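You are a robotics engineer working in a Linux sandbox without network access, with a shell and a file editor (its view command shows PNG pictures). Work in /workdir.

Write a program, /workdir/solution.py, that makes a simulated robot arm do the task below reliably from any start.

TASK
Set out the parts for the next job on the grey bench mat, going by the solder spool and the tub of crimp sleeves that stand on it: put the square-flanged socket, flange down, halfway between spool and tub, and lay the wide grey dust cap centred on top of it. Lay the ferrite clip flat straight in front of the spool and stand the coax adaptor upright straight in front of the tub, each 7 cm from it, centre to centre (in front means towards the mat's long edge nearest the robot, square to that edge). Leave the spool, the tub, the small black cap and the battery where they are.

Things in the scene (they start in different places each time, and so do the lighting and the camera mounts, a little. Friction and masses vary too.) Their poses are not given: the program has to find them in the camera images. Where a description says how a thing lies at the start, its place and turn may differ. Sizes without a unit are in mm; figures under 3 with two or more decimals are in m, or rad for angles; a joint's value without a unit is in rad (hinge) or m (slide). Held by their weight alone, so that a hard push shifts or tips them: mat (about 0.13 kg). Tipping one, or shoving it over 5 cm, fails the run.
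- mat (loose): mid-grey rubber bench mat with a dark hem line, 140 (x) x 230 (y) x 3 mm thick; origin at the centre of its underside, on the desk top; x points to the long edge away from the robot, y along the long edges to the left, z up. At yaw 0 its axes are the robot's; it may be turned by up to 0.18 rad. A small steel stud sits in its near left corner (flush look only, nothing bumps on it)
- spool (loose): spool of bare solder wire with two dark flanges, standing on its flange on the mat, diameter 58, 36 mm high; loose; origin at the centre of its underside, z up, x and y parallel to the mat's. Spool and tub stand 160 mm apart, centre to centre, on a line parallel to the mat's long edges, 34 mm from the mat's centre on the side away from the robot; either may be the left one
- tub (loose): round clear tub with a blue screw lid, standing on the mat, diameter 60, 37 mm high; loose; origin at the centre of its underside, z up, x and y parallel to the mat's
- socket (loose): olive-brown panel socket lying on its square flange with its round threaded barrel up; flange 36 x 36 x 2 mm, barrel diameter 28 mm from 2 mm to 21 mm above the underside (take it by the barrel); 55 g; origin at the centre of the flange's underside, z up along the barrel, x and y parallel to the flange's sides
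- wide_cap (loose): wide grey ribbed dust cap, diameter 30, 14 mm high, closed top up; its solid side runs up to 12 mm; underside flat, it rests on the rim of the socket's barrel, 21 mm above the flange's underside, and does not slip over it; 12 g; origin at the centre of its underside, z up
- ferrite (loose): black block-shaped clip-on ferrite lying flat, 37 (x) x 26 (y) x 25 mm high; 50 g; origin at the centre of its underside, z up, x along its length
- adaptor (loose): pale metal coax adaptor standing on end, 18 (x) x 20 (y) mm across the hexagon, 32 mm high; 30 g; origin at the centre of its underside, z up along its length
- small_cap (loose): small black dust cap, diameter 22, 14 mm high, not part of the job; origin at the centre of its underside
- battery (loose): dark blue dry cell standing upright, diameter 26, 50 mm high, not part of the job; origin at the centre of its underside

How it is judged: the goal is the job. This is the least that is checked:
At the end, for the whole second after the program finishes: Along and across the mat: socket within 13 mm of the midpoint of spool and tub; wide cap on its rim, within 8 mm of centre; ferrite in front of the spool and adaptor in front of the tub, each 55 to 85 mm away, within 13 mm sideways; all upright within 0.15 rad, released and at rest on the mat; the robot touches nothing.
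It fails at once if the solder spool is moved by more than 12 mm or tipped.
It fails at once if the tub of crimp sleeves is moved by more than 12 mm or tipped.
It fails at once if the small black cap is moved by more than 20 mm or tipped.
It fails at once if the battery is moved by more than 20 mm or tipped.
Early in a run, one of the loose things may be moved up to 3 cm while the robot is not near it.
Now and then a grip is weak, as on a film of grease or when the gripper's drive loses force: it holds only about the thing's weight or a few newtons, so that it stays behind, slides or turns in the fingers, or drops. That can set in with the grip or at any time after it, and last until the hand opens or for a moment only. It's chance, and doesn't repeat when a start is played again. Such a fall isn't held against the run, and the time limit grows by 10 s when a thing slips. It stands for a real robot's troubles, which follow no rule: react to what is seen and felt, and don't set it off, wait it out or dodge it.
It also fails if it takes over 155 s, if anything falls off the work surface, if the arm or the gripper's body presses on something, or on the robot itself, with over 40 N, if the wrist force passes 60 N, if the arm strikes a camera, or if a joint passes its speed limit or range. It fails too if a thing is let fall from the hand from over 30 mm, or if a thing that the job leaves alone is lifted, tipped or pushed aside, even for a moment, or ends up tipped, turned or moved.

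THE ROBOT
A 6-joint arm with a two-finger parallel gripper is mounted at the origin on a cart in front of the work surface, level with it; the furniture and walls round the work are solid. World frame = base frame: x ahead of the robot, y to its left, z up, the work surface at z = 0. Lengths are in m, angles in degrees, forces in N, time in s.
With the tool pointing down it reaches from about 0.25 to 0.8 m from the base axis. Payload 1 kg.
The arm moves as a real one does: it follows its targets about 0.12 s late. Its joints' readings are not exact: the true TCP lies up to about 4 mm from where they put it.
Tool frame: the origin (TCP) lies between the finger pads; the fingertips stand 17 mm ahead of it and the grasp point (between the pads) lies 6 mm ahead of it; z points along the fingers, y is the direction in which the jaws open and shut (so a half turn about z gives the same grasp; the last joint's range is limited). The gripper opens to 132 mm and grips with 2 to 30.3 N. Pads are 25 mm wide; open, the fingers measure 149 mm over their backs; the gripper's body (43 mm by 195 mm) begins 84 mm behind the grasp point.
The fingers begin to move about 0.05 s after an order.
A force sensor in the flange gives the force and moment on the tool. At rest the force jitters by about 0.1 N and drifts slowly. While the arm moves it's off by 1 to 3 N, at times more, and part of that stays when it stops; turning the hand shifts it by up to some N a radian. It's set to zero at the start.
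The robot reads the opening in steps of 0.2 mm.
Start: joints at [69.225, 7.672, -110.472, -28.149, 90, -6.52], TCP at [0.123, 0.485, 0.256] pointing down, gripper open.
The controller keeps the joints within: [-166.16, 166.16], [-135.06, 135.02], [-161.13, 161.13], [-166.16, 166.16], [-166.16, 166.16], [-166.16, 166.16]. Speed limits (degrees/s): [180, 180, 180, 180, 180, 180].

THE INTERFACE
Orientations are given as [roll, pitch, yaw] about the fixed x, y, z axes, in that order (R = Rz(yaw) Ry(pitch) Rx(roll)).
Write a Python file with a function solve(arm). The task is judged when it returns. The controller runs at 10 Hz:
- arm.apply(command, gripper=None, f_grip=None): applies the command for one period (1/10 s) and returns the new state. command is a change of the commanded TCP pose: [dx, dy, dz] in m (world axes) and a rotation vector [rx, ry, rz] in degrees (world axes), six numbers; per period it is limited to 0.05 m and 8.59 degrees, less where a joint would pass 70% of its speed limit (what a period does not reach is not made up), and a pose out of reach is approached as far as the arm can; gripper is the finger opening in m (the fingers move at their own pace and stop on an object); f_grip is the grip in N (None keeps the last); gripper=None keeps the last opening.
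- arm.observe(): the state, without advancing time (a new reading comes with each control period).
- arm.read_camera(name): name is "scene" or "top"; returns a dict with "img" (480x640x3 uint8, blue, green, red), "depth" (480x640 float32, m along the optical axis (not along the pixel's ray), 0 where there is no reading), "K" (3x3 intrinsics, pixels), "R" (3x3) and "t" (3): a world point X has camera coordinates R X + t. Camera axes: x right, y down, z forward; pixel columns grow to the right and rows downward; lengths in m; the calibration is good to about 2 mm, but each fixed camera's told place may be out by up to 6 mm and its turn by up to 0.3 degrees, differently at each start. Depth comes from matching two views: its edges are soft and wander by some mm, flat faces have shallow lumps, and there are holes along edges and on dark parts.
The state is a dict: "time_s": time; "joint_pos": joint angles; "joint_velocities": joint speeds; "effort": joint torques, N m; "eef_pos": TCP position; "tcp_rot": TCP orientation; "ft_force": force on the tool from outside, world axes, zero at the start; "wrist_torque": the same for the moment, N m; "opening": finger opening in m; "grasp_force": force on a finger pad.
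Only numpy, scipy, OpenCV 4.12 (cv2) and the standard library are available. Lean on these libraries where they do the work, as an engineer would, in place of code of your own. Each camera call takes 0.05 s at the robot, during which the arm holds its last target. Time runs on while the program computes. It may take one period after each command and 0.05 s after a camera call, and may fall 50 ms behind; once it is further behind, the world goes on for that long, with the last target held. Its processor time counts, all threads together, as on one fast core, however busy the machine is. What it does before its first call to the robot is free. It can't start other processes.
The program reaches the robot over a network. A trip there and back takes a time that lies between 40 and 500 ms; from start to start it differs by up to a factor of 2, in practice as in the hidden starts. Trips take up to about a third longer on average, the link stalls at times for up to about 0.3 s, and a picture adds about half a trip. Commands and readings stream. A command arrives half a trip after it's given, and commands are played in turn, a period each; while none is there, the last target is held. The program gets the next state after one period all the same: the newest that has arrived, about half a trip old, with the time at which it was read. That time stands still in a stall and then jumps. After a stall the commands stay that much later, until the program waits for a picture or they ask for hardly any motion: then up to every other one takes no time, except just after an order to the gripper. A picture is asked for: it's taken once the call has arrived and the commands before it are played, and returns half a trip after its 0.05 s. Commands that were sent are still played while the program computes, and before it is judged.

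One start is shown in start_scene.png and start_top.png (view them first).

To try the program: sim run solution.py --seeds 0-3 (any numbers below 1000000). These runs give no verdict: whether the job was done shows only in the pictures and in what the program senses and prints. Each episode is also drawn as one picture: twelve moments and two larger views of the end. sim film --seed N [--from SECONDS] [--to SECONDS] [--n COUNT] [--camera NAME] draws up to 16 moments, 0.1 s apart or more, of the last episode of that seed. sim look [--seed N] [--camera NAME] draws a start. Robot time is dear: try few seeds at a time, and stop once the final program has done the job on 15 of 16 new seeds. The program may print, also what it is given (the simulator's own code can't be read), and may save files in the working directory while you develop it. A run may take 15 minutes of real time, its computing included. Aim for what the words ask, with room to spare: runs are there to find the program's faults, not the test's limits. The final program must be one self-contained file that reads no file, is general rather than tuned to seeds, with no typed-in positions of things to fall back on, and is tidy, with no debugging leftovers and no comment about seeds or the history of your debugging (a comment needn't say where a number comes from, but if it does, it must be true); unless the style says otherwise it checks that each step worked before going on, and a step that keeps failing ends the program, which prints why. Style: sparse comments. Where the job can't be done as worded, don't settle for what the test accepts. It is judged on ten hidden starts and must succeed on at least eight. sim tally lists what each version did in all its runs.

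View /workdir/start_scene.png

View /workdir/start_top.png

```bash
cd /workdir; ls -la; sim --help; sim run --help; sim look --help; sim film --help; nproc; python -V; python -c "import matplotlib"
```

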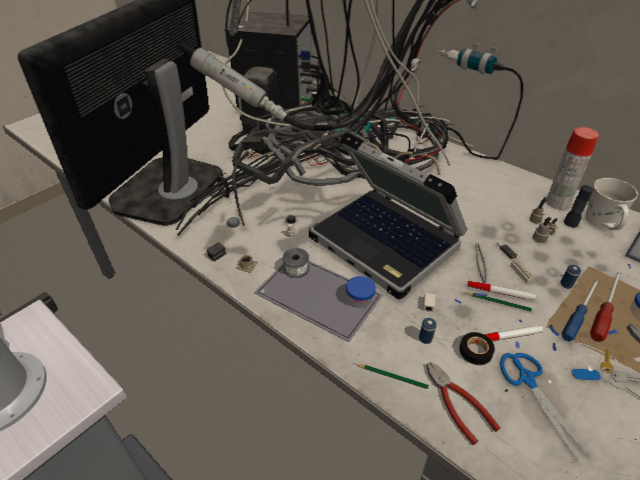

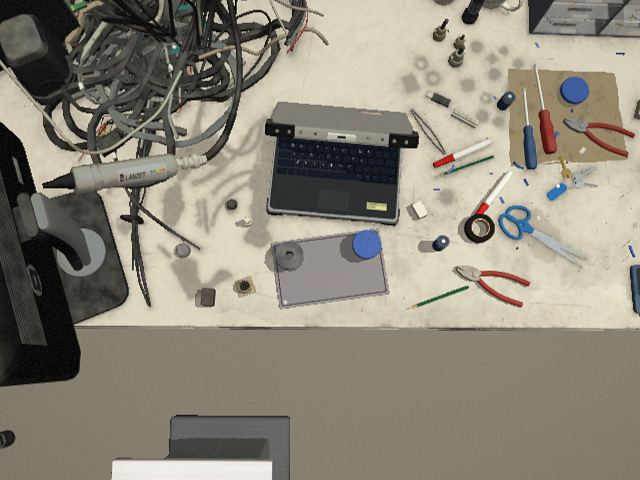

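```text
total 952
drwxr-xr-x  3 agent agent   4096 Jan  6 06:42 .
drwxr-xr-x 23 root  root    4096 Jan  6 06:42 ..
drwxr-xr-x  2 agent agent   4096 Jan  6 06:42 pics
-rw-r--r--  1 agent agent 445703 Jan  1  1970 start_scene.png
-rw-r--r--  1 agent agent 515197 Jan  1  1970 start_top.png
usage: sim [-h] {run,look,film,tally} ...

positional arguments:
  {run,look,film,tally}

options:
  -h, --help            show this help message and exit
usage: sim run [-h] [--seeds SEEDS] [--film] program

positional arguments:
  program

options:
  -h, --help     show this help message and exit
  --seeds SEEDS
  --film
usage: sim look [-h] [--seed SEED] [--camera CAMERA]

options:
  -h, --help       show this help message and exit
  --seed SEED
  --camera CAMERA
usage: sim film [-h] [--seed SEED] [--from START] [--to STOP] [--n N]
                [--camera CAMERA]

options:
  -h, --help       show this help message and exit
  --seed SEED
  --from START
  --to STOP
  --n N
  --camera CAMERA
4
Python 3.13.15
Traceback (most recent call last):
  File "<string>", line 1, in <module>
    import matplotlib
ModuleNotFoundError: No module named 'matplotlib'
```

```bash
cd /workdir; for s in 0 1 2 3 4 5; do sim look --seed $s --camera top; done; sim look --seed 0; ls pics
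```

```text
picture: /workdir/pics/look_1.png
picture: /workdir/pics/look_2.png
picture: /workdir/pics/look_3.png
picture: /workdir/pics/look_4.png
picture: /workdir/pics/look_5.png
picture: /workdir/pics/look_6.png
picture: /workdir/pics/look_7.png
look_1.png
look_2.png
look_3.png
look_4.png
look_5.png
look_6.png
look_7.png
```

```bash
cd /workdir; mkdir -p dev; cat > dev/cap.py <<'E'
import numpy as np, time, pickle, os
def solve(arm):
    s=arm.observe(); print(s)
    out=[]
    for i in range(3):
        for n in ("top","scene"):
            out.append((n,arm.read_camera(n)))
            print(n,arm.observe()["time_s"])
    k=0
    while os.path.exists(f"/workdir/dev/cap{k}.pkl"): k+=1
    pickle.dump(out,open(f"/workdir/dev/cap{k}.pkl","wb"))
    print(k)
    for n,c in out[:2]: print(n,c["K"],c["R"],-c["R"].T@c["t"])
E
sim run dev/cap.py --seeds 0-7; ls dev pics
python -c "
import cv2,numpy as np
im=[cv2.imread(f'pics/look_{i}.png') for i in range(1,7)]
print(im[0].shape)
cv2.imwrite('dev/m.png',np.vstack([np.hstack(im[i:i+2]) for i in (0,2,4)]))"
```

View /workdir/dev/m.png

```text
seed 0: ran (2.47 s)
  peaks (forces smoothed over 0.04 s; joint_speed as a share of its limit): {'wrist_N': 0.04, 'joint_speed': 0.0}
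  printed:
    {'time_s': 0.0, 'joint_pos': array([  69.22443576,    7.70485661, -110.48418798,  -28.11070829,
             90.00022207,   -6.52109915]), 'joint_velocities': array([ 0.02633087, -0.03520389,  0.13449783, -0.02507361, -0.06042341,
           -0.00042159]), 'effort': array([ 2.48161928e-03, -1.22726231e+01,  1.26802760e+01, -1.94359631e+00,
           -1.54504485e-03,  1.92134138e-03]), 'eef_pos': array([0.12306766, 0.4844156 , 0.25504622]), 'tcp_rot': array([-1.79990883e+02,  7.78042474e-02,  7.57455410e+01]), 'ft_force': array([0., 0., 0.]), 'wrist_torque': array([-7.76215774e-05, -1.09216039e-03,  6.60659179e-04]), 'grasp_force': 0.0, 'opening': 0.131712}
    top 0.15
    scene 0.375
    top 0.5667
    scene 0.7667
    top 0.9417
    scene 1.125
    1
    top [[641.15376347   0.         303.38764252]
     [  0.         641.15376347 233.09644401]
     [  0.           0.           1.        ]] [[ 0.00258958 -0.99999394  0.002328  ]
     [-0.98336406 -0.00296933 -0.18162135]
     [ 0.18162716 -0.00181895 -0.98336578]] [ 0.37594262 -0.20122136  1.33082075]
    scene [[473.84656058   0.         321.0754743 ]
     [  0.         473.84656058 239.38592694]
     [  0.           0.           1.        ]] [[ 0.66604176 -0.74548957 -0.02517292]
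     [-0.52228047 -0.44199443 -0.72929009]
     [ 0.53255187  0.49888498 -0.68374139]] [ 0.04361169 -0.74288676  0.73476548]
seed 1: ran (2.48 s)
  peaks (forces smoothed over 0.04 s; joint_speed as a share of its limit): {'wrist_N': 0.04, 'joint_speed': 0.0}
  printed:
    {'time_s': 0.0, 'joint_pos': array([  69.22483001,    7.70521792, -110.48473779,  -28.11110072,
             90.00033344,   -6.52005635]), 'joint_velocities': array([-0.02188622, -0.0012142 ,  0.14478171,  0.00104375,  0.07374971,
            0.06041731]), 'effort': array([ 3.51784237e-03, -1.22788892e+01,  1.26826410e+01, -1.94288667e+00,
            3.73531742e-03,  4.45980456e-03]), 'eef_pos': array([0.12306325, 0.48441469, 0.25503986]), 'tcp_rot': array([-1.79990715e+02,  7.83071011e-02,  7.57448925e+01]), 'ft_force': array([0., 0., 0.]), 'wrist_torque': array([0.01265876, 0.00843869, 0.00476996]), 'grasp_force': 0.0, 'opening': 0.131712}
    top 0.1417
    scene 0.3583
    top 0.55
    scene 0.75
    top 0.95
    scene 1.1333
    0
    top [[641.15376347   0.         303.38764252]
     [  0.         641.15376347 233.09644401]
     [  0.           0.           1.        ]] [[-0.01908422 -0.99981111  0.00367913]
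     [-0.98734422  0.01826655 -0.15753645]
     [ 0.15743949 -0.00663902 -0.98750632]] [ 0.37571885 -0.21191196  1.32633699]
    scene [[473.84656058   0.         321.0754743 ]
     [  0.         473.84656058 239.38592694]
     [  0.           0.           1.        ]] [[ 0.67301582 -0.73962124 -0.00318168]
     [-0.50226375 -0.45386697 -0.7360271 ]
     [ 0.54293722  0.49695593 -0.67694459]] [ 0.0597828  -0.72450192  0.73743462]
seed 2: ran (2.76 s)
  peaks (forces smoothed over 0.04 s; joint_speed as a share of its limit): {'wrist_N': 0.04, 'joint_speed': 0.0}
  printed:
    {'time_s': 0.0, 'joint_pos': array([  69.22536066,    7.70523141, -110.48448423,  -28.11074506,
             89.99990451,   -6.51974006]), 'joint_velocities': array([-0.03058129, -0.04474753,  0.24866292,  0.02910294,  0.03996432,
           -0.05169139]), 'effort': array([ 2.49878540e-03, -1.22831013e+01,  1.26800893e+01, -1.94369157e+00,
           -1.11145627e-03, -3.43211603e-03]), 'eef_pos': array([0.12306027, 0.48441562, 0.25504076]), 'tcp_rot': array([-1.79991128e+02,  7.84707034e-02,  7.57451069e+01]), 'ft_force': array([0., 0., 0.]), 'wrist_torque': array([-0.00019433,  0.00183904,  0.00138681]), 'grasp_force': 0.0, 'opening': 0.131712}
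    top 0.1667
    scene 0.4333
    top 0.675
    scene 0.9083
    top 1.1583
    scene 1.4
    3
    top [[641.15376347   0.         303.38764252]
     [  0.         641.15376347 233.09644401]
     [  0.           0.           1.        ]] [[-0.02902134 -0.99954679 -0.00799894]
     [-0.98377362  0.02997896 -0.17689185]
     [ 0.17705148  0.0027355  -0.98419779]] [ 0.36199078 -0.21943653  1.35520596]
    scene [[473.84656058   0.         321.0754743 ]
     [  0.         473.84656058 239.38592694]
     [  0.           0.           1.        ]] [[ 0.67709671 -0.73589152  0.00192867]
     [-0.50339383 -0.4650832  -0.72821169]
     [ 0.5367818   0.49209886 -0.68534956]] [ 0.03894674 -0.74318673  0.74335764]
seed 3: ran (2.58 s)
  peaks (forces smoothed over 0.04 s; joint_speed as a share of its limit): {'wrist_N': 0.04, 'joint_speed': 0.0}
  printed:
    {'time_s': 0.0, 'joint_pos': array([  69.22497829,    7.70516047, -110.484878  ,  -28.11078986,
             90.00086406,   -6.52026408]), 'joint_velocities': array([-0.04206408,  0.02133241,  0.21195376,  0.04298259, -0.01605908,
           -0.0353173 ]), 'effort': array([-1.50061407e-03, -1.22901780e+01,  1.26790128e+01, -1.93833062e+00,
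            1.14344074e-03, -6.75296494e-04]), 'eef_pos': array([0.12305958, 0.48441384, 0.25503842]), 'tcp_rot': array([-1.79990142e+02,  7.86378930e-02,  7.57452485e+01]), 'ft_force': array([0., 0., 0.]), 'wrist_torque': array([-0.00996554,  0.00156088,  0.00759698]), 'grasp_force': 0.0, 'opening': 0.131712}
    top 0.15
    scene 0.375
    top 0.5833
    scene 0.8
    top 1.0083
    scene 1.225
    2
    top [[641.15376347   0.         303.38764252]
     [  0.         641.15376347 233.09644401]
     [  0.           0.           1.        ]] [[-0.01234358 -0.99991218 -0.00482415]
     [-0.98630007  0.01296895 -0.16445051]
     [ 0.16449863  0.00272815 -0.98637354]] [ 0.37724109 -0.21986265  1.35012287]
    scene [[473.84656058   0.         321.0754743 ]
     [  0.         473.84656058 239.38592694]
     [  0.           0.           1.        ]] [[ 0.70468687 -0.70921772  0.02065528]
     [-0.47120801 -0.48956547 -0.73368158]
     [ 0.53045209  0.50728284 -0.67917943]] [ 0.04849972 -0.73151059  0.74762165]
seed 4: ran (2.44 s)
  peaks (forces smoothed over 0.04 s; joint_speed as a share of its limit): {'wrist_N': 0.04, 'joint_speed': 0.0}
  printed:
    {'time_s': 0.0, 'joint_pos': array([  69.22492292,    7.70523451, -110.48459555,  -28.11047374,
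             90.00041568,   -6.52029096]), 'joint_velocities': array([-0.01615668,  0.00300556,  0.18449057, -0.02717774, -0.03446667,
            0.01616429]), 'effort': array([ 1.66544198e-03, -1.22868088e+01,  1.26789914e+01, -1.94179662e+00,
           -5.38487968e-03, -2.60491263e-03]), 'eef_pos': array([0.12306174, 0.48441379, 0.25503912]), 'tcp_rot': array([-1.79990576e+02,  7.87958264e-02,  7.57452201e+01]), 'ft_force': array([0., 0., 0.]), 'wrist_torque': array([ 0.00176781, -0.00330639,  0.01547229]), 'grasp_force': 0.0, 'opening': 0.131712}
    top 0.15
    scene 0.3333
    top 0.5167
    scene 0.7167
    top 0.9083
    scene 1.1
    4
    top [[641.15376347   0.         303.38764252]
     [  0.         641.15376347 233.09644401]
     [  0.           0.           1.        ]] [[-0.032513   -0.99946615  0.00321337]
     [-0.98251274  0.03137142 -0.18353353]
     [ 0.18333474 -0.00912441 -0.9830082 ]] [ 0.37790893 -0.21370523  1.32293473]
    scene [[473.84656058   0.         321.0754743 ]
     [  0.         473.84656058 239.38592694]
     [  0.           0.           1.        ]] [[ 0.67032125 -0.74206501  0.00298953]
     [-0.51837359 -0.47113173 -0.71366919]
     [ 0.5309974   0.47683793 -0.70047651]] [ 0.05498787 -0.72070095  0.75908956]
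seed 5: ran (2.41 s)
  peaks (forces smoothed over 0.04 s; joint_speed as a share of its limit): {'wrist_N': 0.04, 'joint_speed': 0.0}
  printed:
    {'time_s': 0.0, 'joint_pos': array([  69.22500799,    7.70481648, -110.48469807,  -28.11139108,
             90.00049058,   -6.52078634]), 'joint_velocities': array([ 0.01041043,  0.06008165,  0.17032989, -0.05828708,  0.01920482,
           -0.00151789]), 'effort': array([ 2.13809905e-03, -1.22955667e+01,  1.26742052e+01, -1.93959419e+00,
           -6.66738981e-03,  2.23462404e-03]), 'eef_pos': array([0.12306167, 0.48441641, 0.25504444]), 'tcp_rot': array([-1.79990641e+02,  7.75623544e-02,  7.57458003e+01]), 'ft_force': array([0., 0., 0.]), 'wrist_torque': array([-0.01489039, -0.00523711, -0.00127036]), 'grasp_force': 0.0, 'opening': 0.131712}
    top 0.1417
    scene 0.325
    top 0.5083
    scene 0.6917
    top 0.875
    scene 1.0667
    5
    top [[641.15376347   0.         303.38764252]
     [  0.         641.15376347 233.09644401]
     [  0.           0.           1.        ]] [[-1.96174793e-02 -9.99807392e-01  5.76711672e-04]
     [-9.81830397e-01  1.91558490e-02 -1.88791219e-01]
     [ 1.88743809e-01 -4.26984088e-03 -9.82017079e-01]] [ 0.35232805 -0.21352071  1.35294293]
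    scene [[473.84656058   0.         321.0754743 ]
     [  0.         473.84656058 239.38592694]
     [  0.           0.           1.        ]] [[ 0.65659553 -0.75417538 -0.0100901 ]
     [-0.50588168 -0.43042627 -0.7475406 ]
     [ 0.55943367  0.49593621 -0.66413947]] [ 0.05051445 -0.71522698  0.73603245]
seed 6: ran (2.81 s)
  peaks (forces smoothed over 0.04 s; joint_speed as a share of its limit): {'wrist_N': 0.04, 'joint_speed': 0.0}
  printed:
    {'time_s': 0.0, 'joint_pos': array([  69.22440034,    7.70475172, -110.48471231,  -28.11095899,
             89.99977349,   -6.51980811]), 'joint_velocities': array([-0.04622971,  0.04661009,  0.20945988, -0.03268316, -0.02462259,
            0.02136612]), 'effort': array([ 1.79553361e-04, -1.22873132e+01,  1.26797731e+01, -1.93731861e+00,
            3.46169191e-03,  2.14668958e-03]), 'eef_pos': array([0.12306856, 0.48441274, 0.25504371]), 'tcp_rot': array([-1.79991311e+02,  7.80230372e-02,  7.57442145e+01]), 'ft_force': array([0., 0., 0.]), 'wrist_torque': array([ 0.00184174, -0.00996488,  0.00687115]), 'grasp_force': 0.0, 'opening': 0.131712}
    top 0.1667
    scene 0.3833
    top 0.5917
    scene 0.825
    top 1.2333
    scene 1.45
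    6
    top [[641.15376347   0.         303.38764252]
     [  0.         641.15376347 233.09644401]
     [  0.           0.           1.        ]] [[ 2.36017734e-02 -9.99721094e-01 -8.31082137e-04]
     [-9.84577501e-01 -2.31000939e-02 -1.73417212e-01]
     [ 1.73349647e-01  4.91121852e-03 -9.84848100e-01]] [ 0.36010811 -0.23224436  1.35384107]
    scene [[473.84656058   0.         321.0754743 ]
     [  0.         473.84656058 239.38592694]
     [  0.           0.           1.        ]] [[ 0.66342387 -0.74810605 -0.01435632]
     [-0.52087887 -0.44797339 -0.72663955]
     [ 0.53717219  0.48954793 -0.68686888]] [ 0.06133797 -0.71501409  0.76011475]
seed 7: ran (2.45 s)
  peaks (forces smoothed over 0.04 s; joint_speed as a share of its limit): {'wrist_N': 0.04, 'joint_speed': 0.0}
  printed:
    {'time_s': 0.0, 'joint_pos': array([  69.22454481,    7.70524796, -110.48479631,  -28.11154248,
             90.00041886,   -6.52065866]), 'joint_velocities': array([-0.03634042, -0.01087161,  0.20800725,  0.01022506,  0.05553131,
           -0.04072585]), 'effort': array([ 1.54136440e-03, -1.22819257e+01,  1.26759000e+01, -1.93276152e+00,
           -4.77289130e-03, -6.63536962e-03]), 'eef_pos': array([0.1230658 , 0.48441528, 0.25504034]), 'tcp_rot': array([-1.79990669e+02,  7.79463951e-02,  7.57452095e+01]), 'ft_force': array([0., 0., 0.]), 'wrist_torque': array([ 0.01174287, -0.00409307, -0.01084223]), 'grasp_force': 0.0, 'opening': 0.131712}
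    top 0.1417
    scene 0.3333
    top 0.525
    scene 0.725
    top 0.9083
    scene 1.1
    7
    top [[641.15376347   0.         303.38764252]
     [  0.         641.15376347 233.09644401]
     [  0.           0.           1.        ]] [[-0.01557302 -0.99956974  0.02485587]
     [-0.98614765  0.01124879 -0.16548798]
     [ 0.16513718 -0.0270887  -0.98589853]] [ 0.37703882 -0.20298634  1.32305817]
    scene [[473.84656058   0.         321.0754743 ]
     [  0.         473.84656058 239.38592694]
     [  0.           0.           1.        ]] [[ 0.6456649  -0.76352587 -0.01204549]
     [-0.50959587 -0.4190775  -0.75145599]
     [ 0.56870809  0.49132709 -0.65967325]] [ 0.02968131 -0.73621836  0.73171918]
8 run
dev:
cap.py
cap0.pkl
cap1.pkl
cap2.pkl
cap3.pkl
cap4.pkl
cap5.pkl
cap6.pkl
cap7.pkl

pics:
look_1.png
look_2.png
look_3.png
look_4.png
look_5.png
look_6.png
look_7.png
(480, 640, 3)
```

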